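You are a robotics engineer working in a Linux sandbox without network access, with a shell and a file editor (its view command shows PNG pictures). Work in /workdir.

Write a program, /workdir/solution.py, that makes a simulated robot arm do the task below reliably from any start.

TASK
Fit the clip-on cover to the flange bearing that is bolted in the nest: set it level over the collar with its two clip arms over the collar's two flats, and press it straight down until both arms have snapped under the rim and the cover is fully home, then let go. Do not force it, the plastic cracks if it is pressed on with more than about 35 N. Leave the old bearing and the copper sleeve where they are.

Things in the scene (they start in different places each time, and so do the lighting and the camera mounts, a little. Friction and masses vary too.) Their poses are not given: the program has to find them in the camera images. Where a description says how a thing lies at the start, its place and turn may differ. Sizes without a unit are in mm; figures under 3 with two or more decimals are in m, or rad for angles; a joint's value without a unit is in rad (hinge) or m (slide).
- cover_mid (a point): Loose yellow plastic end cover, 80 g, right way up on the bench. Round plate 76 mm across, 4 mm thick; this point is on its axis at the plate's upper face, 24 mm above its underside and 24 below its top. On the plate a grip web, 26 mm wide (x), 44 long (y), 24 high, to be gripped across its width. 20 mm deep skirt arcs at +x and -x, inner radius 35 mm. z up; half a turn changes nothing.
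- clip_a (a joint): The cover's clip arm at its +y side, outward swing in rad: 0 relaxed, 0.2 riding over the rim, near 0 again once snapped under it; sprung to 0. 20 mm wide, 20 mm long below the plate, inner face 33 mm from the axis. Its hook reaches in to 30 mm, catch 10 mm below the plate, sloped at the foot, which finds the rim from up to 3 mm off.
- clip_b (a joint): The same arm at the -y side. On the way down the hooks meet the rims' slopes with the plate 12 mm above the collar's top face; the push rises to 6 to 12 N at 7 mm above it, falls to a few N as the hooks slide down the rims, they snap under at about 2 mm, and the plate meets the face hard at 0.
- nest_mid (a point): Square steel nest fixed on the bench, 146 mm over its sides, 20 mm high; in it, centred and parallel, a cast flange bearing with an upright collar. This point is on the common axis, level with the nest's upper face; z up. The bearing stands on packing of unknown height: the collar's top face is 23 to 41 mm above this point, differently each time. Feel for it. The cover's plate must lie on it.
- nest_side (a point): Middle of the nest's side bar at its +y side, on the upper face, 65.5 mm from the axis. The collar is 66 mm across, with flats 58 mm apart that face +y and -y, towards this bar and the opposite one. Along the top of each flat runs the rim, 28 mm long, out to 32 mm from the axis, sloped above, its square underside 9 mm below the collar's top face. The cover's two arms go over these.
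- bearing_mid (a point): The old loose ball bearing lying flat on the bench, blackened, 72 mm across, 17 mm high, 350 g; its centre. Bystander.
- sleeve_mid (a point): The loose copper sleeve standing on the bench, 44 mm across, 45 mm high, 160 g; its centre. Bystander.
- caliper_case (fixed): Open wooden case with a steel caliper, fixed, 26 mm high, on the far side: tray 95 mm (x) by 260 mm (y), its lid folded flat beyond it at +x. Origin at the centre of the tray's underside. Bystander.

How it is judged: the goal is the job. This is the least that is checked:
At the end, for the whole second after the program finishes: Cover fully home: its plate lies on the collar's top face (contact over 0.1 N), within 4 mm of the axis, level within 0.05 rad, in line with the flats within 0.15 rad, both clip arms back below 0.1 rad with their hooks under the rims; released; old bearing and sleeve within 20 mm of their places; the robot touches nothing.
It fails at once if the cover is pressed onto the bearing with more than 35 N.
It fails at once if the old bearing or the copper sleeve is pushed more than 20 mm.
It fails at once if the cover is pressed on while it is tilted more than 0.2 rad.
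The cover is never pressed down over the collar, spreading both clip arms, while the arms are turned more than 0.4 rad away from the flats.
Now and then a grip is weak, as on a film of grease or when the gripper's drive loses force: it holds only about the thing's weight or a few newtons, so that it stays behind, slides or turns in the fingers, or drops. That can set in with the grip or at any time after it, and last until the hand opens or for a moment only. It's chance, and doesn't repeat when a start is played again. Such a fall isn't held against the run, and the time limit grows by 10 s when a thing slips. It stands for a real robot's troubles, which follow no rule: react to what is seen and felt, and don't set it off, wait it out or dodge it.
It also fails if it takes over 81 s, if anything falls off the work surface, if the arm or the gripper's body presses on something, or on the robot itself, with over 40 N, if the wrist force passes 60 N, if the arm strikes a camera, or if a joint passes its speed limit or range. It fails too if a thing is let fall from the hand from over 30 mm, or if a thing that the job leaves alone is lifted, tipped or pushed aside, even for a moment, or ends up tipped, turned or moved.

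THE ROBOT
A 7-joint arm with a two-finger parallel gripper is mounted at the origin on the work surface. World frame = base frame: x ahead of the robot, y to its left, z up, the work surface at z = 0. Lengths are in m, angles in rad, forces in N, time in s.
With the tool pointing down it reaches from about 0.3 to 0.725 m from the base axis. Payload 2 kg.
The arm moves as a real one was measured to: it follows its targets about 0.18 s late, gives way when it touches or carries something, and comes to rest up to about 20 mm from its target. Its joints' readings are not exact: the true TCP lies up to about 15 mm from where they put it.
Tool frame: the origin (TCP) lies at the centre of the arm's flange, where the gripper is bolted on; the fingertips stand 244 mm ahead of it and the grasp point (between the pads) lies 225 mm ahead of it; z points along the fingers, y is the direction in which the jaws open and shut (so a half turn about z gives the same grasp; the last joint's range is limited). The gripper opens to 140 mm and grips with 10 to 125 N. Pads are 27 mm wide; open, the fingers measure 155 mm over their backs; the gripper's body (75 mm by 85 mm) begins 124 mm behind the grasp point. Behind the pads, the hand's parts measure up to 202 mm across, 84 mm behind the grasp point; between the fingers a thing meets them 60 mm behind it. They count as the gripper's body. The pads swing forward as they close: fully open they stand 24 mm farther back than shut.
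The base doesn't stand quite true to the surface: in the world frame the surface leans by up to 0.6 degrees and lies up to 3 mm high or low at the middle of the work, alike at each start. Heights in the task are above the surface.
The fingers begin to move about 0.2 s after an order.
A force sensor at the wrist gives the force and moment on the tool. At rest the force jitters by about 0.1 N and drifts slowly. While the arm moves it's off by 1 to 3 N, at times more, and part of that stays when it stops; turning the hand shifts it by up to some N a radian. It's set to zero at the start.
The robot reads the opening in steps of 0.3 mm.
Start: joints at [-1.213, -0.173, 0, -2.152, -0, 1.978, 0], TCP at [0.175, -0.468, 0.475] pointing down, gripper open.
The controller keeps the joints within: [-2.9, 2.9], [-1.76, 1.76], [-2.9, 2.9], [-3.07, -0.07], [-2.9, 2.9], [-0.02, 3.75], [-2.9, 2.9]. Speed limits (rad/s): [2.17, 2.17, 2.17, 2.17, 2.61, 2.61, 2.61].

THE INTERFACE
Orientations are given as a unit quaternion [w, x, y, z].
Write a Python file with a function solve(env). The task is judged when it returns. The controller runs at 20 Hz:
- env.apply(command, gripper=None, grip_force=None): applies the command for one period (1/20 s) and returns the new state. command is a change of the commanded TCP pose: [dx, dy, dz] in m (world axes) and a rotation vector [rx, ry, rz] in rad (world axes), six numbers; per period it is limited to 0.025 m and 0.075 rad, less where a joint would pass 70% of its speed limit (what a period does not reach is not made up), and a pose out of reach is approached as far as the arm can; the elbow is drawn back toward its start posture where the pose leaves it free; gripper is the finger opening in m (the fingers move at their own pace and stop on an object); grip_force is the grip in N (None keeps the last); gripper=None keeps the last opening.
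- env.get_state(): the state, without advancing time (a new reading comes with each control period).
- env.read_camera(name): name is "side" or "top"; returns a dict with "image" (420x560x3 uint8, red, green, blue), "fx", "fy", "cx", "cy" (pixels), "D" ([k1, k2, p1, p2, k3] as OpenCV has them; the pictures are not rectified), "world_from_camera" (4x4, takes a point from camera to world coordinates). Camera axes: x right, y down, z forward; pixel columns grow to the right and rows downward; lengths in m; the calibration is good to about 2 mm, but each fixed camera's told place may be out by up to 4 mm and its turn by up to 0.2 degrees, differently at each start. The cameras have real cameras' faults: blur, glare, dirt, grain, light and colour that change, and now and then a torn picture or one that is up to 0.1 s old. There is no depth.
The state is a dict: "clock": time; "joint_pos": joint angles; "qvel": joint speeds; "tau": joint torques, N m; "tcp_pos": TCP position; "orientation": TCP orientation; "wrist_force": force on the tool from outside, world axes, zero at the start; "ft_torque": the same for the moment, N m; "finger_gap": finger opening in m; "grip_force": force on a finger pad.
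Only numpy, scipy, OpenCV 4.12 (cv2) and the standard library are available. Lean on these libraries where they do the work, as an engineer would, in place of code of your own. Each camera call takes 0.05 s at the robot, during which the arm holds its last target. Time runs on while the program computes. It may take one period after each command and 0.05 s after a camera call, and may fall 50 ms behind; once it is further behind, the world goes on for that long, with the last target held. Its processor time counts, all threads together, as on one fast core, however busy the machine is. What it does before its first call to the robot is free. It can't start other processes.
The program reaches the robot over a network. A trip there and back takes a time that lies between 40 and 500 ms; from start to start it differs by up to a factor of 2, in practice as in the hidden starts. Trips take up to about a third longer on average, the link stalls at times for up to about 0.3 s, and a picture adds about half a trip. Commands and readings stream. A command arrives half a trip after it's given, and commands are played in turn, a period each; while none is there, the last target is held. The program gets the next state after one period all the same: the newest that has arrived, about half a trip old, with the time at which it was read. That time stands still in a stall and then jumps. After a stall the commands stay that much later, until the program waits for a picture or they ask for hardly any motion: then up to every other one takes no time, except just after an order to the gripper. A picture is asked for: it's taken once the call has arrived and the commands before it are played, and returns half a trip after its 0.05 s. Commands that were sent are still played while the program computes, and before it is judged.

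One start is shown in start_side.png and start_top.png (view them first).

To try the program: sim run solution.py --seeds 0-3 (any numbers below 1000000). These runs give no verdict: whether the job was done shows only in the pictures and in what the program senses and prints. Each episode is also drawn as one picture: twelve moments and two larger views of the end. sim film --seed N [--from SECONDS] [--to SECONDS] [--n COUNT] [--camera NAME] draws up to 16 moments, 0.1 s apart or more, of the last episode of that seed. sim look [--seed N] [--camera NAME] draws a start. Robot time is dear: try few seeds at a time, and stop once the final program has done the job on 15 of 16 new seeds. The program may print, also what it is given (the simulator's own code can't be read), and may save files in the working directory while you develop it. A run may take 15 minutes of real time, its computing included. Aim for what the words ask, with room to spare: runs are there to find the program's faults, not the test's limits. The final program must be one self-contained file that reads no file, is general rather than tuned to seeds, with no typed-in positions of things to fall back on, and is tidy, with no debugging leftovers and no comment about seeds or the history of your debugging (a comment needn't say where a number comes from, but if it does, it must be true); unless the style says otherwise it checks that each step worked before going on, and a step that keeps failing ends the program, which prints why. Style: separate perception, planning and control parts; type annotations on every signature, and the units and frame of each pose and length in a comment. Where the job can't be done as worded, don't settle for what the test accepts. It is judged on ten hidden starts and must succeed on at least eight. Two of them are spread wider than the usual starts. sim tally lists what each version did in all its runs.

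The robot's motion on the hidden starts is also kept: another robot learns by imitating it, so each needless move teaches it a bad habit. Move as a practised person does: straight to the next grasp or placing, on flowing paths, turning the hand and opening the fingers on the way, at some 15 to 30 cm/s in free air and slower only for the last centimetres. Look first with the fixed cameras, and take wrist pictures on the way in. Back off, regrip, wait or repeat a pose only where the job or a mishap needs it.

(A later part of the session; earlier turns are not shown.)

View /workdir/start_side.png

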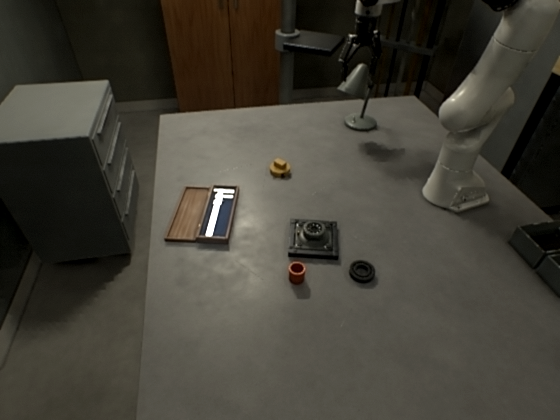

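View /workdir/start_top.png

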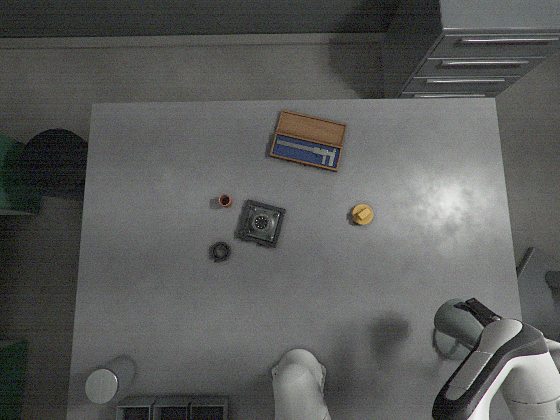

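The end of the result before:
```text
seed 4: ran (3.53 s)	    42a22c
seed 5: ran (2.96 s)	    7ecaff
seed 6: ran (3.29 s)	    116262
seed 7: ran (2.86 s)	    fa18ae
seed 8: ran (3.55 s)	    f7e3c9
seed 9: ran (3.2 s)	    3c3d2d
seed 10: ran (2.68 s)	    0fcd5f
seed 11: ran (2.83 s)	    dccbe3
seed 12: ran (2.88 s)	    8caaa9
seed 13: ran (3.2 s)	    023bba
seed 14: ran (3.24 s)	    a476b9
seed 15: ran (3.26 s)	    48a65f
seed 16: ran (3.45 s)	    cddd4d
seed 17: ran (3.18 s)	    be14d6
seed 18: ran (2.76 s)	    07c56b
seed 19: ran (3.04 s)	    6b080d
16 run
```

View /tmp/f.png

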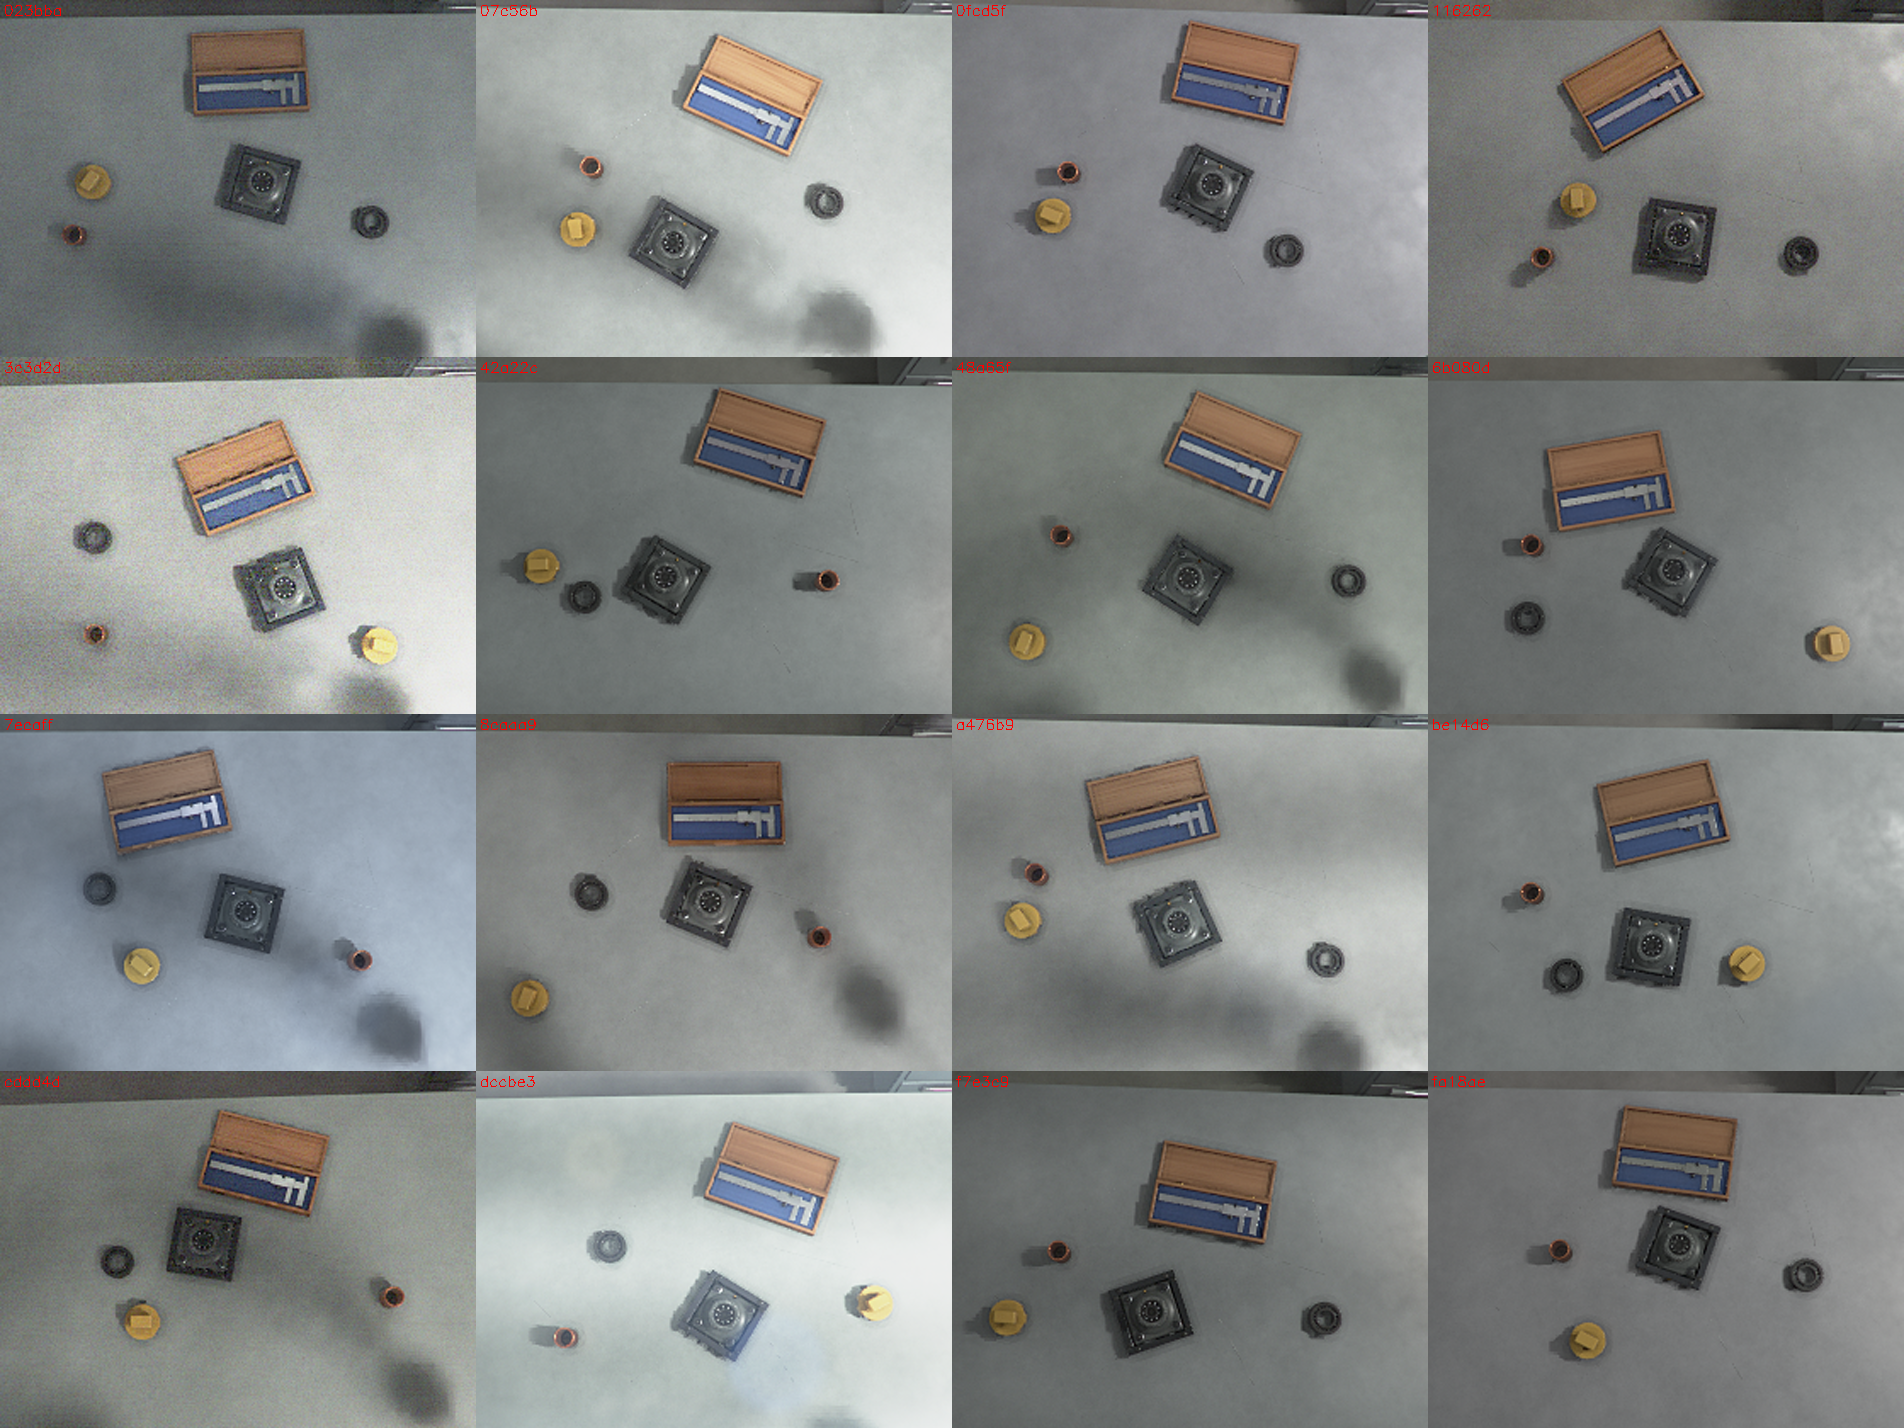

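```bash
cd /workdir; for p in 4:42a22c 5:7ecaff 6:116262 7:fa18ae 8:f7e3c9 9:3c3d2d 10:0fcd5f 11:dccbe3 12:8caaa9 13:023bba 14:a476b9 15:48a65f 16:cddd4d 17:be14d6 18:07c56b 19:6b080d; do mv data/h_${p#*:}.pkl data/s$(printf %02d ${p%:*}).pkl; done; for i in 0 1 2 3; do mv data/g${i}_*.pkl data/s0$i.pkl; done
cat > dev/per.py <<'E'
from __future__ import annotations
import cv2, numpy as np
from scipy import optimize, ndimage
cv2.setNumThreads(1)
Array=np.ndarray
class View:
    def __init__(self, shots):
        s=shots[0]
        self.image=np.mean([x['image'] for x in shots],0).astype(np.float32)
        self.K=np.array([[s['fx'],0,s['cx']],[0,s['fy'],s['cy']],[0,0,1.]]); self.D=np.asarray(s['D'],float)
        T=np.asarray(s['world_from_camera']); self.R=T[:3,:3]; self.origin=T[:3,3]
        self.gray=self.image.mean(2)
    def project(self,P):
        c=(P-self.origin)@self.R
        x=c[...,0]/c[...,2]; y=c[...,1]/c[...,2]; r2=x*x+y*y
        k1,k2,p1,p2,k3=self.D
        g=1+r2*(k1+r2*(k2+r2*k3))
        return np.stack([self.K[0,0]*(x*g+2*p1*x*y+p2*(r2+2*x*x))+self.K[0,2], self.K[1,1]*(y*g+p1*(r2+2*y*y)+2*p2*x*y)+self.K[1,2]],-1)
    def sample(self,img,P,interp=cv2.INTER_LINEAR):
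        uv=self.project(P).astype(np.float32)
        return cv2.remap(img,uv,None,interp,borderMode=cv2.BORDER_REPLICATE)
def rotz(a):
    c,s=np.cos(a),np.sin(a); return np.array([[c,-s,0],[s,c,0],[0,0,1.]])
CELL=.004
XS=np.arange(.2,.88,CELL); YS=np.arange(-.55,.55,CELL)
def grid(z):
    X,Y=np.meshgrid(XS,YS,indexing='ij'); return np.dstack([X,Y,np.full_like(X,z)])
def coarse_nest(views):
    maps=[v.sample(np.log(cv2.GaussianBlur(v.gray,(0,0),.7)+10),grid(.02)) for v in views]
    k=np.arange(-25,26)*CELL; X,Y=np.meshgrid(k,k,indexing='ij'); best=(-9,)
    for a in np.radians(np.arange(-45,45,7.5)):
        d=np.maximum(abs(X*np.cos(a)+Y*np.sin(a)),abs(-X*np.sin(a)+Y*np.cos(a)))
        t=np.clip((d-.073)/CELL+.5,0,1).astype(np.float32)
        sc=[cv2.matchTemplate(m,t,cv2.TM_CCOEFF_NORMED) for m in maps]
        s=sc[0]*.4+sc[1]*.6
        i,j=np.unravel_index(s.argmax(),s.shape)
        if s[i,j]>best[0]: best=(s[i,j],XS[i+25],YS[j+25],a)
    return best
def yellowness(v):
    table=np.median(v.sample(v.image,grid(0)[::4,::4]).reshape(-1,3),0)
    im=v.image*(table.mean()/table)
    return im.astype(np.float32)
def coarse_cover(views):
    tot=0
    for v in views:
        im=cv2.GaussianBlur(yellowness(v),(0,0),1); r,g,b=cv2.split(im)
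        y=np.clip(((g-b)-.8*np.abs(r-g))/(g+20),0,.3)
        m=v.sample(y,grid(.028))
        tot=tot+cv2.GaussianBlur(m,(0,0),.02/CELL)
    i,j=np.unravel_index(tot.argmax(),tot.shape)
    t2=tot.copy(); t2[max(i-20,0):i+20,max(j-20,0):j+20]=0
    return tot[i,j],XS[i],YS[j],t2.max()
E
cat > dev/t1.py <<'E'
import pickle,glob,time
from per import *
A=[];B=[]
for f in sorted(glob.glob('data/s*.pkl')):
    d=pickle.load(open(f,'rb')); V=[View(d[n][:2]) for n in('side','top')]
    t=time.time(); n=coarse_nest(V); c=coarse_cover(V); print(f,np.round(n,3),np.round(c,3),round(time.time()-t,2))
    k=np.arange(-110,110)*.001; X,Y=np.meshgrid(-k,-k,indexing='ij'); P=np.dstack([X,Y,0*X+.02])@rotz(n[3]).T+[n[1],n[2],0]
    o=[]
    for v in V:
        a=v.sample(v.image,P,cv2.INTER_CUBIC)[...,::-1]; o.append(((a/np.percentile(a,97)).clip(0,1)**.7*255).astype(np.uint8))
    A.append(np.hstack(o))
cv2.imwrite('/tmp/f.png',np.vstack([np.hstack(A[i:i+4]) for i in range(0,20,4)]))
E
python3 dev/t1.py
```

View /tmp/f.png

```text
data/s00.pkl [ 0.641  0.572 -0.018  0.131] [0.419 0.416 0.322 0.127] 0.1
data/s01.pkl [ 0.647  0.572 -0.062 -0.654] [ 0.283  0.5   -0.354  0.079] 0.1
data/s02.pkl [ 0.58   0.532 -0.006 -0.524] [0.366 0.612 0.286 0.019] 0.1
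data/s03.pkl [ 0.685  0.636 -0.002  0.524] [0.433 0.544 0.234 0.029] 0.1
data/s04.pkl [ 0.716  0.524  0.134 -0.524] [0.397 0.552 0.39  0.073] 0.09
data/s05.pkl [ 0.711  0.564 -0.018 -0.262] [0.343 0.456 0.206 0.022] 0.09
data/s06.pkl [ 0.642  0.496 -0.022 -0.131] [0.369 0.576 0.19  0.032] 0.09
data/s07.pkl [ 0.662  0.62   0.006 -0.262] [0.412 0.42  0.182 0.026] 0.09
data/s08.pkl [0.71  0.476 0.07  0.393] [0.37 0.46 0.37 0.02] 0.07
data/s09.pkl [ 0.547  0.508 -0.07   0.262] [ 0.267  0.38  -0.298  0.015] 0.07
data/s10.pkl [ 0.638  0.576 -0.038 -0.393] [0.343 0.508 0.29  0.018] 0.07
data/s11.pkl [ 0.683  0.472  0.01  -0.524] [ 0.146  0.5   -0.334  0.041] 0.06
data/s12.pkl [ 0.718  0.388 -0.326 -0.131] [0.346 0.388 0.386 0.025] 0.07
data/s13.pkl [ 0.725  0.608 -0.034 -0.262] [0.3   0.612 0.326 0.017] 0.07
data/s14.pkl [0.635 0.536 0.034 0.393] [0.355 0.532 0.354 0.012] 0.07
data/s15.pkl [ 0.66   0.516  0.022 -0.654] [0.215 0.372 0.362 0.017] 0.08
data/s16.pkl [ 0.745  0.64   0.086 -0.131] [0.268 0.476 0.226 0.011] 0.08
data/s17.pkl [ 0.738  0.488  0.058 -0.131] [ 0.331  0.46  -0.154  0.027] 0.1
data/s18.pkl [ 0.698  0.3   -0.238  0.   ] [0.296 0.48  0.31  0.027] 0.09
data/s19.pkl [ 0.652  0.548 -0.006 -0.524] [ 0.288  0.4   -0.354  0.061] 0.08
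```

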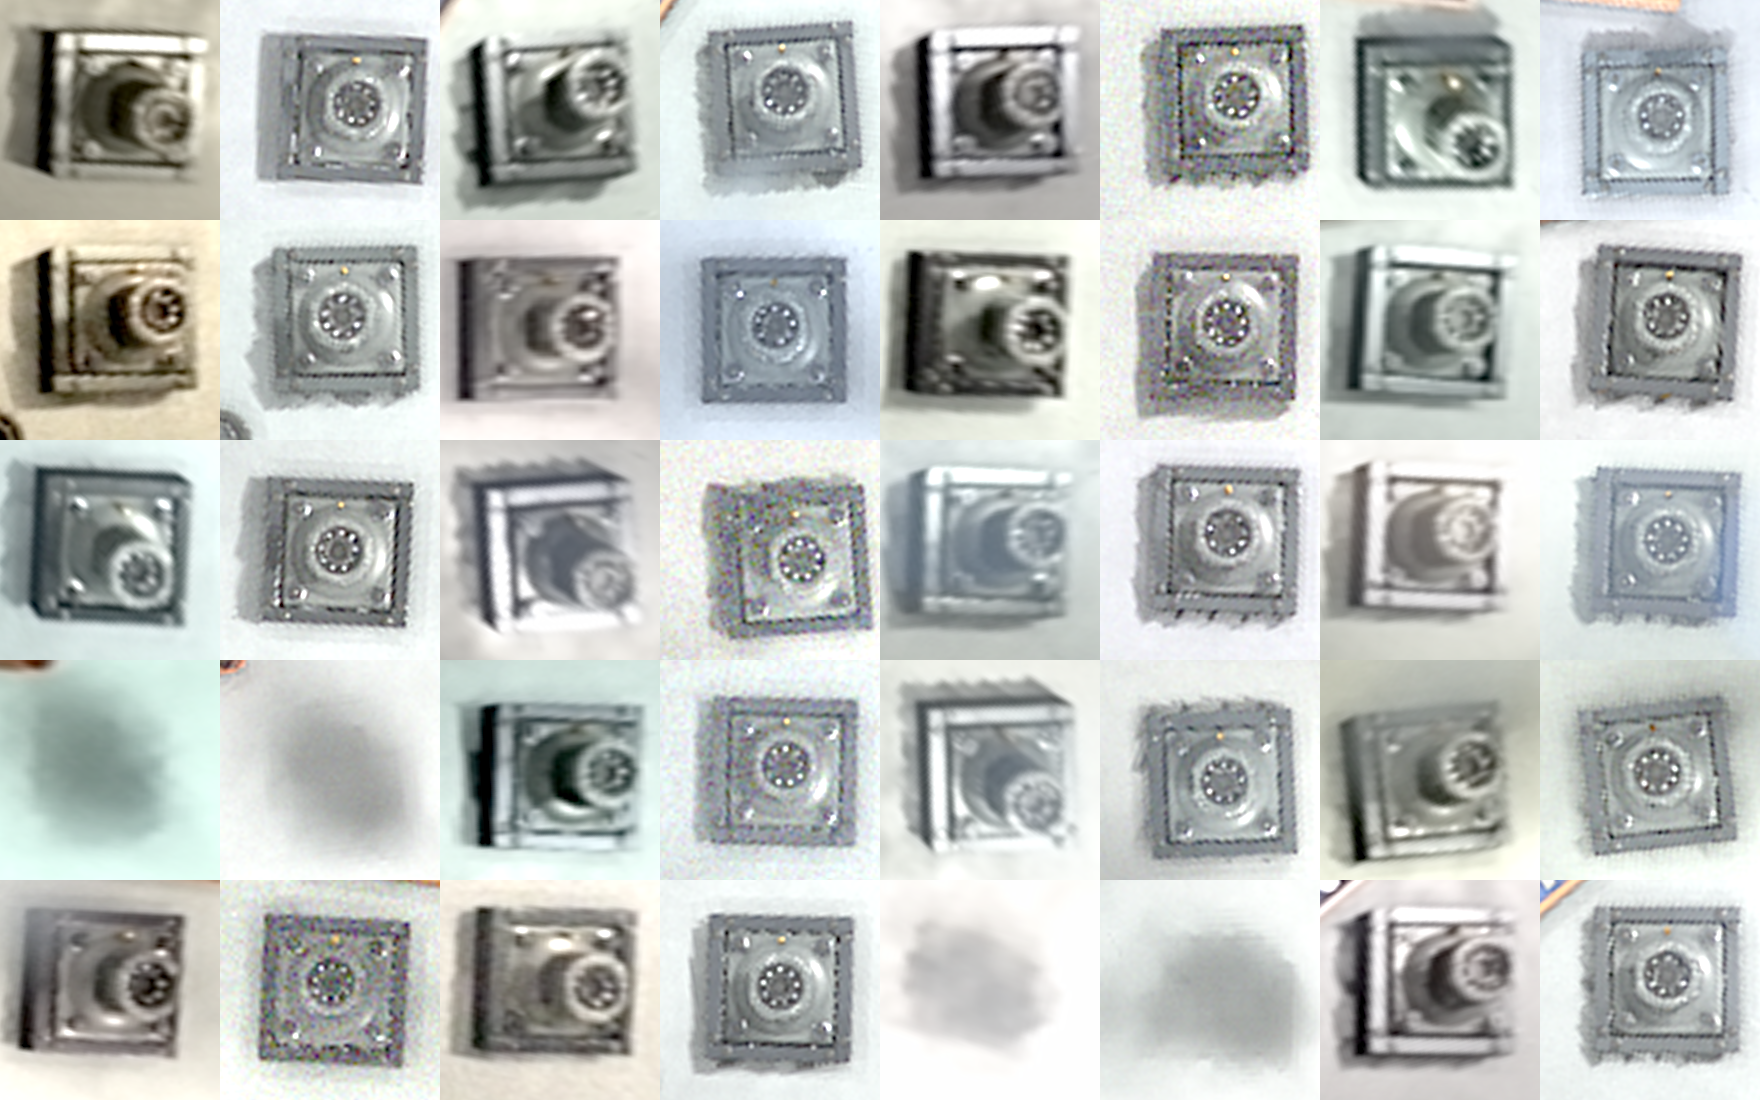

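```bash
cd /workdir; cat >> dev/per.py <<'E'
def band(im,a,b): return cv2.GaussianBlur(im,(0,0),a)-cv2.GaussianBlur(im,(0,0),b)
def coarse_nest(views):
    maps=[band(v.sample(np.log(v.gray+10),grid(.02)),.8,2.5) for v in views]
    k=np.arange(-23,24)*CELL; X,Y=np.meshgrid(k,k,indexing='ij'); best=(-9,)
    for a in np.radians(np.arange(-45,45,5)):
        d=np.maximum(abs(X*np.cos(a)+Y*np.sin(a)),abs(-X*np.sin(a)+Y*np.cos(a)))
        t=np.clip((d-.073)/CELL+.5,0,1)-.6*np.clip(1-abs(d-.057)/CELL,0,1)
        t=band(t.astype(np.float32),.8,2.5)
        sc=[cv2.matchTemplate(m,t,cv2.TM_CCOEFF_NORMED) for m in maps]
        s=cv2.dilate(sc[0],np.ones((3,3)))*.3+sc[1]*.7
        i,j=np.unravel_index(s.argmax(),s.shape)
        if s[i,j]>best[0]: best=(s[i,j],XS[i+23],YS[j+23],a)
    return best
def side_frames(yaw):
    return [rotz(yaw+k*np.pi/2) for k in range(4)]
def profiles(v,img,x,y,yaw,offs,z=.02,half=.048):
    t=np.linspace(-half,half,33); O,T=np.meshgrid(offs,t,indexing='ij')
    L=np.dstack([O,T,np.full_like(O,z)])
    P=np.vstack([L@R.T for R in side_frames(yaw)])+[x,y,0]
    return v.sample(img,P,cv2.INTER_CUBIC).mean(1).reshape(4,-1)
def fine_top(v,p0):
    img=np.log(cv2.GaussianBlur(v.gray,(0,0),.5)+10)
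    offs=np.array([.054,.0575,.061,.071,.075])
    def cost(p):
        q=profiles(v,img,p[0]*.001,p[1]*.001,p[2]*.01,offs)
        return -(np.maximum(q[:,0]+q[:,2]-2*q[:,1],0).sum()+np.maximum(q[:,4]-q[:,3],0).sum())
    x0=np.array([p0[0]*1e3,p0[1]*1e3,p0[2]*100])
    r=optimize.minimize(cost,x0,method='Nelder-Mead',options=dict(initial_simplex=np.vstack([x0,x0+np.eye(3)*2]),xatol=.03,fatol=1e-3))
    return r.x*[.001,.001,.01],-r.fun
E
cat > dev/t1.py <<'E'
import pickle,glob,time
from per import *
A=[];S=[];PR=[]
for f in sorted(glob.glob('data/s*.pkl')):
    d=pickle.load(open(f,'rb')); V=[View(d[n][:2]) for n in('side','top')]
    t=time.time(); n=coarse_nest(V); p,sc=fine_top(V[1],n[1:]); print(f,np.round(n,3),np.round(p,4),round(sc,2),round(time.time()-t,2))
    k=np.arange(-110,110)*.001; X,Y=np.meshgrid(-k,-k,indexing='ij'); P=np.dstack([X,Y,0*X+.02])@rotz(p[2]).T+[p[0],p[1],0]
    o=[]
    for v in V:
        a=v.sample(v.image,P,cv2.INTER_CUBIC)[...,::-1]; o.append(((a/np.percentile(a,97)).clip(0,1)**.7*255).astype(np.uint8))
    S.append(o[1].copy())
    for a in o:
        for h in (73,): cv2.rectangle(a,(110-h,110-h),(110+h,110+h),(0,0,255))
    A.append(np.hstack(o))
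    PR.append(profiles(V[1],np.log(V[1].gray+10),*p,np.arange(45,85)*.001))
cv2.imwrite('/tmp/f.png',np.vstack([np.hstack(A[i:i+4]) for i in range(0,20,4)]))
cv2.imwrite('/tmp/g.png',cv2.resize(np.mean(S,0).astype(np.uint8),None,fx=4,fy=4,interpolation=cv2.INTER_CUBIC))
np.set_printoptions(linewidth=200,suppress=True); print(np.c_[np.arange(45,85),np.mean(PR,0).T].round(2))
E
python3 dev/t1.py
```

View /tmp/f.png

View /tmp/g.png

```text
data/s00.pkl [ 0.42   0.576 -0.042  0.087] [ 0.5765 -0.0397  0.0938] 2.44 0.14
data/s01.pkl [ 0.272  0.748 -0.086  0.349] [ 0.7469 -0.084   0.3192] 1.02 0.13
data/s02.pkl [ 0.33   0.524 -0.034 -0.436] [ 0.5292 -0.0319 -0.4925] 2.81 0.14
data/s03.pkl [ 0.319  0.628 -0.01   0.524] [ 0.628  -0.0128  0.5353] 2.23 0.15
data/s04.pkl [ 0.285  0.74  -0.05  -0.349] [ 0.7355 -0.0535 -0.3347] 0.4 0.14
data/s05.pkl [ 0.575  0.564 -0.022 -0.262] [ 0.5635 -0.022  -0.2502] 2.1 0.13
data/s06.pkl [ 0.391  0.5   -0.038 -0.175] [ 0.4989 -0.0374 -0.1524] 2.76 0.15
data/s07.pkl [ 0.307  0.616 -0.01  -0.349] [ 0.6107 -0.005  -0.3273] 1.95 0.14
data/s08.pkl [0.523 0.476 0.062 0.349] [0.4771 0.0626 0.3402] 3.64 0.13
data/s09.pkl [ 0.383  0.504 -0.098  0.349] [ 0.5034 -0.0985  0.3331] 2.67 0.11
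data/s10.pkl [ 0.291  0.76  -0.15  -0.175] [ 0.7578 -0.1461 -0.1944] 1.02 0.14
data/s11.pkl [ 0.356  0.468 -0.006 -0.524] [ 0.4706 -0.0059 -0.5663] 1.18 0.13
data/s12.pkl [ 0.407  0.588  0.002 -0.349] [ 0.5892  0.0031 -0.3827] 2.71 0.14
data/s13.pkl [ 0.358  0.604 -0.046 -0.262] [ 0.6031 -0.0478 -0.2868] 2.19 0.14
data/s14.pkl [0.292 0.524 0.018 0.436] [0.5278 0.0173 0.4314] 2.62 0.13
data/s15.pkl [ 0.398  0.508  0.018 -0.524] [ 0.5077  0.0192 -0.5457] 2.41 0.1
data/s16.pkl [ 0.56   0.64   0.082 -0.175] [ 0.6402  0.0827 -0.1806] 2.27 0.12
data/s17.pkl [ 0.416  0.488  0.05  -0.175] [ 0.4897  0.049  -0.1552] 2.55 0.13
data/s18.pkl [ 0.418  0.452  0.098 -0.524] [ 0.4523  0.0976 -0.5017] 2.33 0.12
data/s19.pkl [0.374 0.784 0.194 0.175] [0.7892 0.1922 0.184 ] 1.03 0.12
[[45.    4.43  4.35  4.52  4.58]
 [46.    4.44  4.37  4.53  4.58]
 [47.    4.46  4.4   4.56  4.59]
 [48.    4.48  4.43  4.58  4.6 ]
 [49.    4.5   4.44  4.61  4.62]
 [50.    4.51  4.42  4.62  4.65]
 [51.    4.51  4.38  4.61  4.68]
 [52.    4.48  4.31  4.57  4.69]
 [53.    4.42  4.24  4.5   4.64]
 [54.    4.33  4.18  4.41  4.53]
 [55.    4.22  4.17  4.3   4.37]
 [56.    4.12  4.19  4.22  4.21]
 [57.    4.08  4.23  4.19  4.1 ]
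 [58.    4.1   4.27  4.21  4.09]
 [59.    4.16  4.3   4.27  4.15]
 [60.    4.25  4.33  4.34  4.25]
 [61.    4.32  4.33  4.38  4.33]
 [62.    4.37  4.34  4.4   4.38]
 [63.    4.38  4.34  4.4   4.38]
 [64.    4.37  4.33  4.39  4.37]
 [65.    4.36  4.33  4.39  4.36]
 [66.    4.33  4.33  4.39  4.35]
 [67.    4.29  4.33  4.39  4.33]
 [68.    4.26  4.33  4.38  4.32]
 [69.    4.23  4.32  4.37  4.32]
 [70.    4.23  4.32  4.37  4.35]
 [71.    4.28  4.34  4.39  4.42]
 [72.    4.37  4.36  4.45  4.53]
 [73.    4.48  4.4   4.52  4.64]
 [74.    4.59  4.43  4.61  4.73]
 [75.    4.67  4.47  4.68  4.79]
 [76.    4.72  4.49  4.73  4.82]
 [77.    4.74  4.51  4.75  4.83]
 [78.    4.74  4.53  4.77  4.84]
 [79.    4.74  4.54  4.79  4.85]
 [80.    4.74  4.56  4.8   4.86]
 [81.    4.75  4.57  4.82  4.87]
 [82.    4.76  4.58  4.84  4.87]
 [83.    4.77  4.6   4.85  4.88]
 [84.    4.78  4.61  4.86  4.88]]
```

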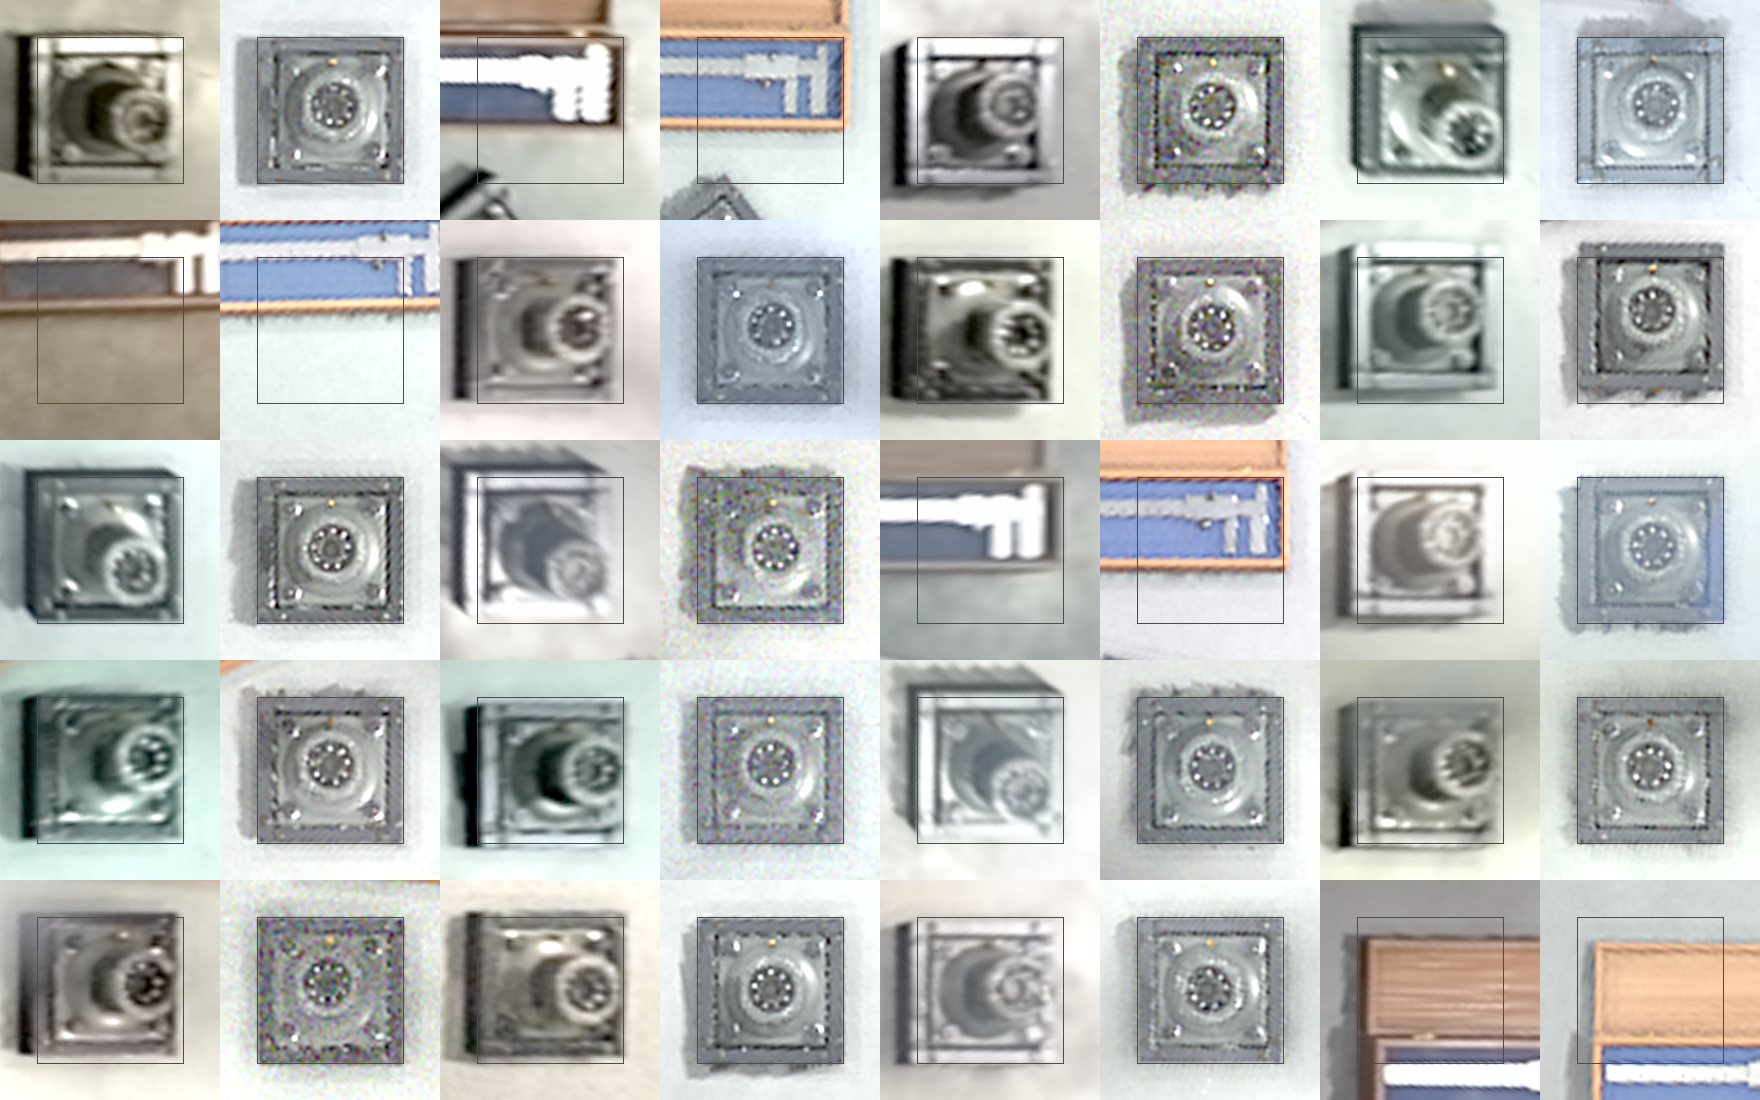

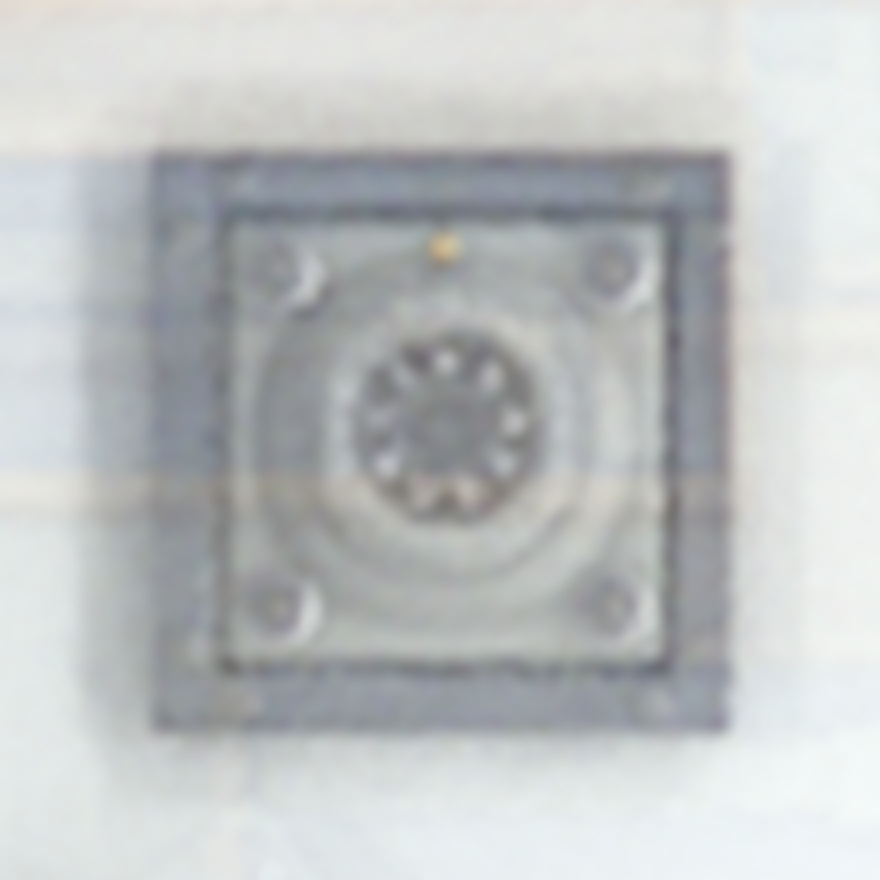

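```bash
cd /workdir; cat >> dev/per.py <<'E'
def find_race(v):
    c=.002; xs=np.arange(.25,.85,c); ys=np.arange(-.45,.45,c); X,Y=np.meshgrid(xs,ys,indexing='ij')
    m=v.sample(np.log(v.gray+10),np.dstack([X,Y,0*X+.052]),cv2.INTER_CUBIC)
    k=np.arange(-16,17)*c; A,B=np.meshgrid(k,k,indexing='ij'); r=np.hypot(A,B); th=np.arctan2(B,A)
    ring=np.exp(-.5*((r-.017)/.003)**2)
    disc=np.clip((r-.024)/.004+.5,0,1)+.5*ring
    f=lambda t: cv2.matchTemplate(m,t.astype(np.float32),cv2.TM_CCOEFF_NORMED)
    d=f(disc); cs,sn=f(ring*np.cos(9*th)),f(ring*np.sin(9*th))
    s=np.maximum(d,0)*cv2.dilate(np.hypot(cs,sn),np.ones((3,3)))
    i,j=np.unravel_index(s.argmax(),s.shape); s2=s.copy(); s2[max(i-20,0):i+20,max(j-20,0):j+20]=0
    return s[i,j],s2.max(),xs[i+16],ys[j+16]
def top_nest(v):
    s,s2,x,y=find_race(v)
    img=np.log(cv2.GaussianBlur(v.gray,(0,0),.5)+10); offs=np.array([.054,.0575,.061,.071,.075])
    def sc(a):
        q=profiles(v,img,x,y,a,offs); return np.maximum(q[:,0]+q[:,2]-2*q[:,1],0).sum()+np.maximum(q[:,4]-q[:,3],0).sum()
    a=max(np.radians(np.arange(-45,45,2)),key=sc)
    p,q=fine_top(v,(x,y,a)); return p,(s,s2,q)
def web_yaw(views,centres):
    ang=np.radians(np.arange(0,180,2)); tot=np.zeros(len(ang))
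    for v,c in zip(views,centres):
        img=np.log(cv2.GaussianBlur(v.image[...,:2].mean(2),(0,0),.5)+10)
        t=np.linspace(-1,1,11)
        for k,(hw,hl) in enumerate([(.013,.019),(.022,.010)]*2):
            O,T=np.meshgrid(hw+np.arange(-3,4)*.001,t*hl,indexing='ij'); L=np.dstack([O,T,0*O+.024])
            P=np.vstack([L@rotz(a+k*np.pi/2).T for a in ang])+c
            q=v.sample(img,P,cv2.INTER_CUBIC).mean(1).reshape(len(ang),-1)
            tot+=np.sqrt(np.abs(q[:,3:]-q[:,:-3]).max(1))*hl/.019
    return ang[tot.argmax()],tot
E
cat > dev/t1.py <<'E'
import pickle,glob,time
from per import *
for f in sorted(glob.glob('data/s*.pkl')):
    d=pickle.load(open(f,'rb')); V=[View(d[n][:1]) for n in('side','top')]
    t=time.time(); p,sc=top_nest(V[1]); print(f,np.round(p,4),np.round(sc,3),round(time.time()-t,2))
E
python3 dev/t1.py
cat > dev/exp_body.py <<'E'
import pickle
from scipy.spatial.transform import Rotation as Rot
def down(yaw): return Rot.from_euler('z',yaw)*Rot.from_euler('x',np.pi)
def solve(env):
    L=[];I=[]
    def pic(tag,names=('side','top')):
        o={n:[env.read_camera(n)] for n in names}; I.append((tag,o,env.get_state())); return o
    d=pic('start'); V=[View(d[n]) for n in('side','top')]
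    p,_=top_nest(V[1]); c=coarse_cover(V); c3=np.array([c[1],c[2],.024]); cy,_=web_yaw(V,[c3,c3]); print(p,c,cy)
    s=env.get_state(); T={'p':s['tcp_pos'].copy(),'R':Rot.from_quat(s['orientation'],scalar_first=True)}
    def step(P,R,g=None,tag='',f=None):
        s=env.apply(np.r_[P-T['p'],(R*T['R'].inv()).as_rotvec()],g,f); T['p']=P.copy();T['R']=R
        L.append((tag,P.copy(),R.as_quat(),s)); return s
    def move(P,R,dur,g=None,hold=0,tag=''):
        p0,R0=T['p'],T['R']; rv=(R*R0.inv()).as_rotvec(); n=int(dur*20)
        for i in range(1,n+1):
            u=i/n;u=u*u*(3-2*u); s=step(p0+(P-p0)*u,Rot.from_rotvec(rv*u)*R0,g,tag)
        for i in range(int(hold*20)): s=step(P,R,g,tag)
        return s
    def settle(P,R,n=2):
        for i in range(n):
            s=env.get_state(); e=P-s['tcp_pos']; re=R*Rot.from_quat(s['orientation'],scalar_first=True).inv()
            print('err',(e*1e3).round(1),re.as_rotvec().round(3)); move(T['p']+e,re*T['R'],.3,hold=.9,tag='settle')
    yaw=(cy-np.pi/2+np.pi/2)%np.pi-np.pi/2
    R=down(yaw); P=np.array([c[1],c[2],.244+.08])
    move(P,R,3.5,.07,1,'go'); settle(P,R); pic('pre')
    f0=env.get_state()['wrist_force']
    move(T['p']-[0,0,.035],R*Rot.identity() if 0 else T['R'],.8,hold=.8,tag='down')
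    for i in range(60):
        s=step(T['p']-[0,0,.0006],T['R'],tag='touch')
        if s['wrist_force'][2]-f0[2]>5: break
    move(T['p']+[0,0,.004],T['R'],.2,hold=.5,tag='up'); pic('low')
    for i in range(30): step(T['p'],T['R'],0.,'close',60)
    pic('grip')
    move(T['p']+[0,0,.09],T['R'],1,hold=.8,tag='lift'); pic('lift')
    R=down(p[2]); P=np.array([p[0],p[1],.244+.024+.075])
    move(P,R,2,hold=1,tag='carry'); settle(P,R); pic('hover')
    for ax in range(2):
        for dd in (.001,.001,.002,-.001,-.001,-.002):
            move(T['p']+np.eye(3)[ax]*dd,T['R'],.1,hold=.7,tag='step%d'%ax)
    f0=env.get_state()['wrist_force']
    for i in range(100):
        s=step(T['p']-[0,0,.0007],T['R'],tag='touch2')
        if s['wrist_force'][2]-f0[2]>12: break
    move(T['p'],T['R'],.1,hold=1,tag='rest'); pic('contact')
    import hashlib
    pickle.dump((L,I),open('data/e_%s.pkl'%hashlib.md5(d['top'][0]['world_from_camera'].tobytes()).hexdigest()[:6],'wb'))
E
cat dev/per.py dev/exp_body.py > dev/exp.py; sim run dev/exp.py --seeds 5-6; ls data pics
```

```text
data/s00.pkl [ 0.5765 -0.0398  0.0955] [0.185 0.076 2.454] 0.11
data/s01.pkl [ 0.5728 -0.0813 -0.5789] [0.191 0.07  2.27 ] 0.11
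data/s02.pkl [ 0.5293 -0.0318 -0.4924] [0.233 0.068 2.776] 0.1
data/s03.pkl [ 0.628  -0.0128  0.539 ] [0.176 0.069 2.234] 0.08
data/s04.pkl [ 0.5266  0.1138 -0.5044] [0.248 0.073 2.875] 0.12
data/s05.pkl [ 0.5634 -0.0219 -0.2521] [0.223 0.079 2.093] 0.09
data/s06.pkl [ 0.499  -0.0372 -0.1483] [0.204 0.067 2.82 ] 0.08
data/s07.pkl [ 0.6238 -0.0093 -0.331 ] [0.171 0.092 2.33 ] 0.09
data/s08.pkl [0.477  0.0626 0.3402] [0.204 0.071 3.66 ] 0.07
data/s09.pkl [ 0.5034 -0.0985  0.3333] [0.209 0.076 2.664] 0.08
data/s10.pkl [ 0.5806 -0.0584 -0.4234] [0.175 0.086 2.25 ] 0.08
data/s11.pkl [ 0.4683 -0.0095 -0.5632] [0.245 0.064 1.06 ] 0.08
data/s12.pkl [ 0.5891  0.0031 -0.3829] [0.216 0.078 2.733] 0.11
data/s13.pkl [ 0.603  -0.0476 -0.2844] [0.169 0.059 2.234] 0.11
data/s14.pkl [0.5277 0.0174 0.4322] [0.217 0.072 2.621] 0.09
data/s15.pkl [ 0.5076  0.0191 -0.5452] [0.222 0.062 2.396] 0.08
data/s16.pkl [ 0.64    0.0818 -0.1714] [0.236 0.06  2.253] 0.1
data/s17.pkl [ 0.4898  0.0492 -0.1552] [0.264 0.08  2.556] 0.09
data/s18.pkl [ 0.4523  0.0976 -0.5018] [0.229 0.062 2.316] 0.11
data/s19.pkl [ 0.5495 -0.0268 -0.5264] [0.145 0.067 2.314] 0.11
seed 5: stopped at 2.10 s: the force at the wrist passed 60 N (2.1 s, 0.05 s of it while the program computed)
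  peaks (forces smoothed over 0.04 s; joint_speed as a share of its limit): {'wrist_N': 60.52, 'joint_speed': 0.17}
  printed:
    [ 0.56343554 -0.02188661 -0.25214548] (np.float32(0.3425641), np.float64(0.45600000000000024), np.float64(0.20600000000000063), np.float32(0.029665092)) 2.443460952792061
seed 6: stopped at 2.23 s: the force at the wrist passed 60 N (2.23 s, 0.05 s of it while the program computed)
  peaks (forces smoothed over 0.04 s; joint_speed as a share of its limit): {'wrist_N': 60.74, 'joint_speed': 0.17}
  printed:
    [ 0.49902195 -0.0371849  -0.14829912] (np.float32(0.37158898), np.float64(0.5760000000000003), np.float64(0.1860000000000006), np.float32(0.03820869)) 1.6755160819145565
seed 5 drawn, picture: /workdir/pics/film_22_5.png
seed 6 drawn, picture: /workdir/pics/film_22_6.png
2 run
data:
s00.pkl
s01.pkl
s02.pkl
s03.pkl
s04.pkl
s05.pkl
s06.pkl
s07.pkl
s08.pkl
s09.pkl
s10.pkl
s11.pkl
s12.pkl
s13.pkl
s14.pkl
s15.pkl
s16.pkl
s17.pkl
s18.pkl
s19.pkl

pics:
film_22_5.png
film_22_6.png
look_1.png
```

View /workdir/pics/film_22_5.png

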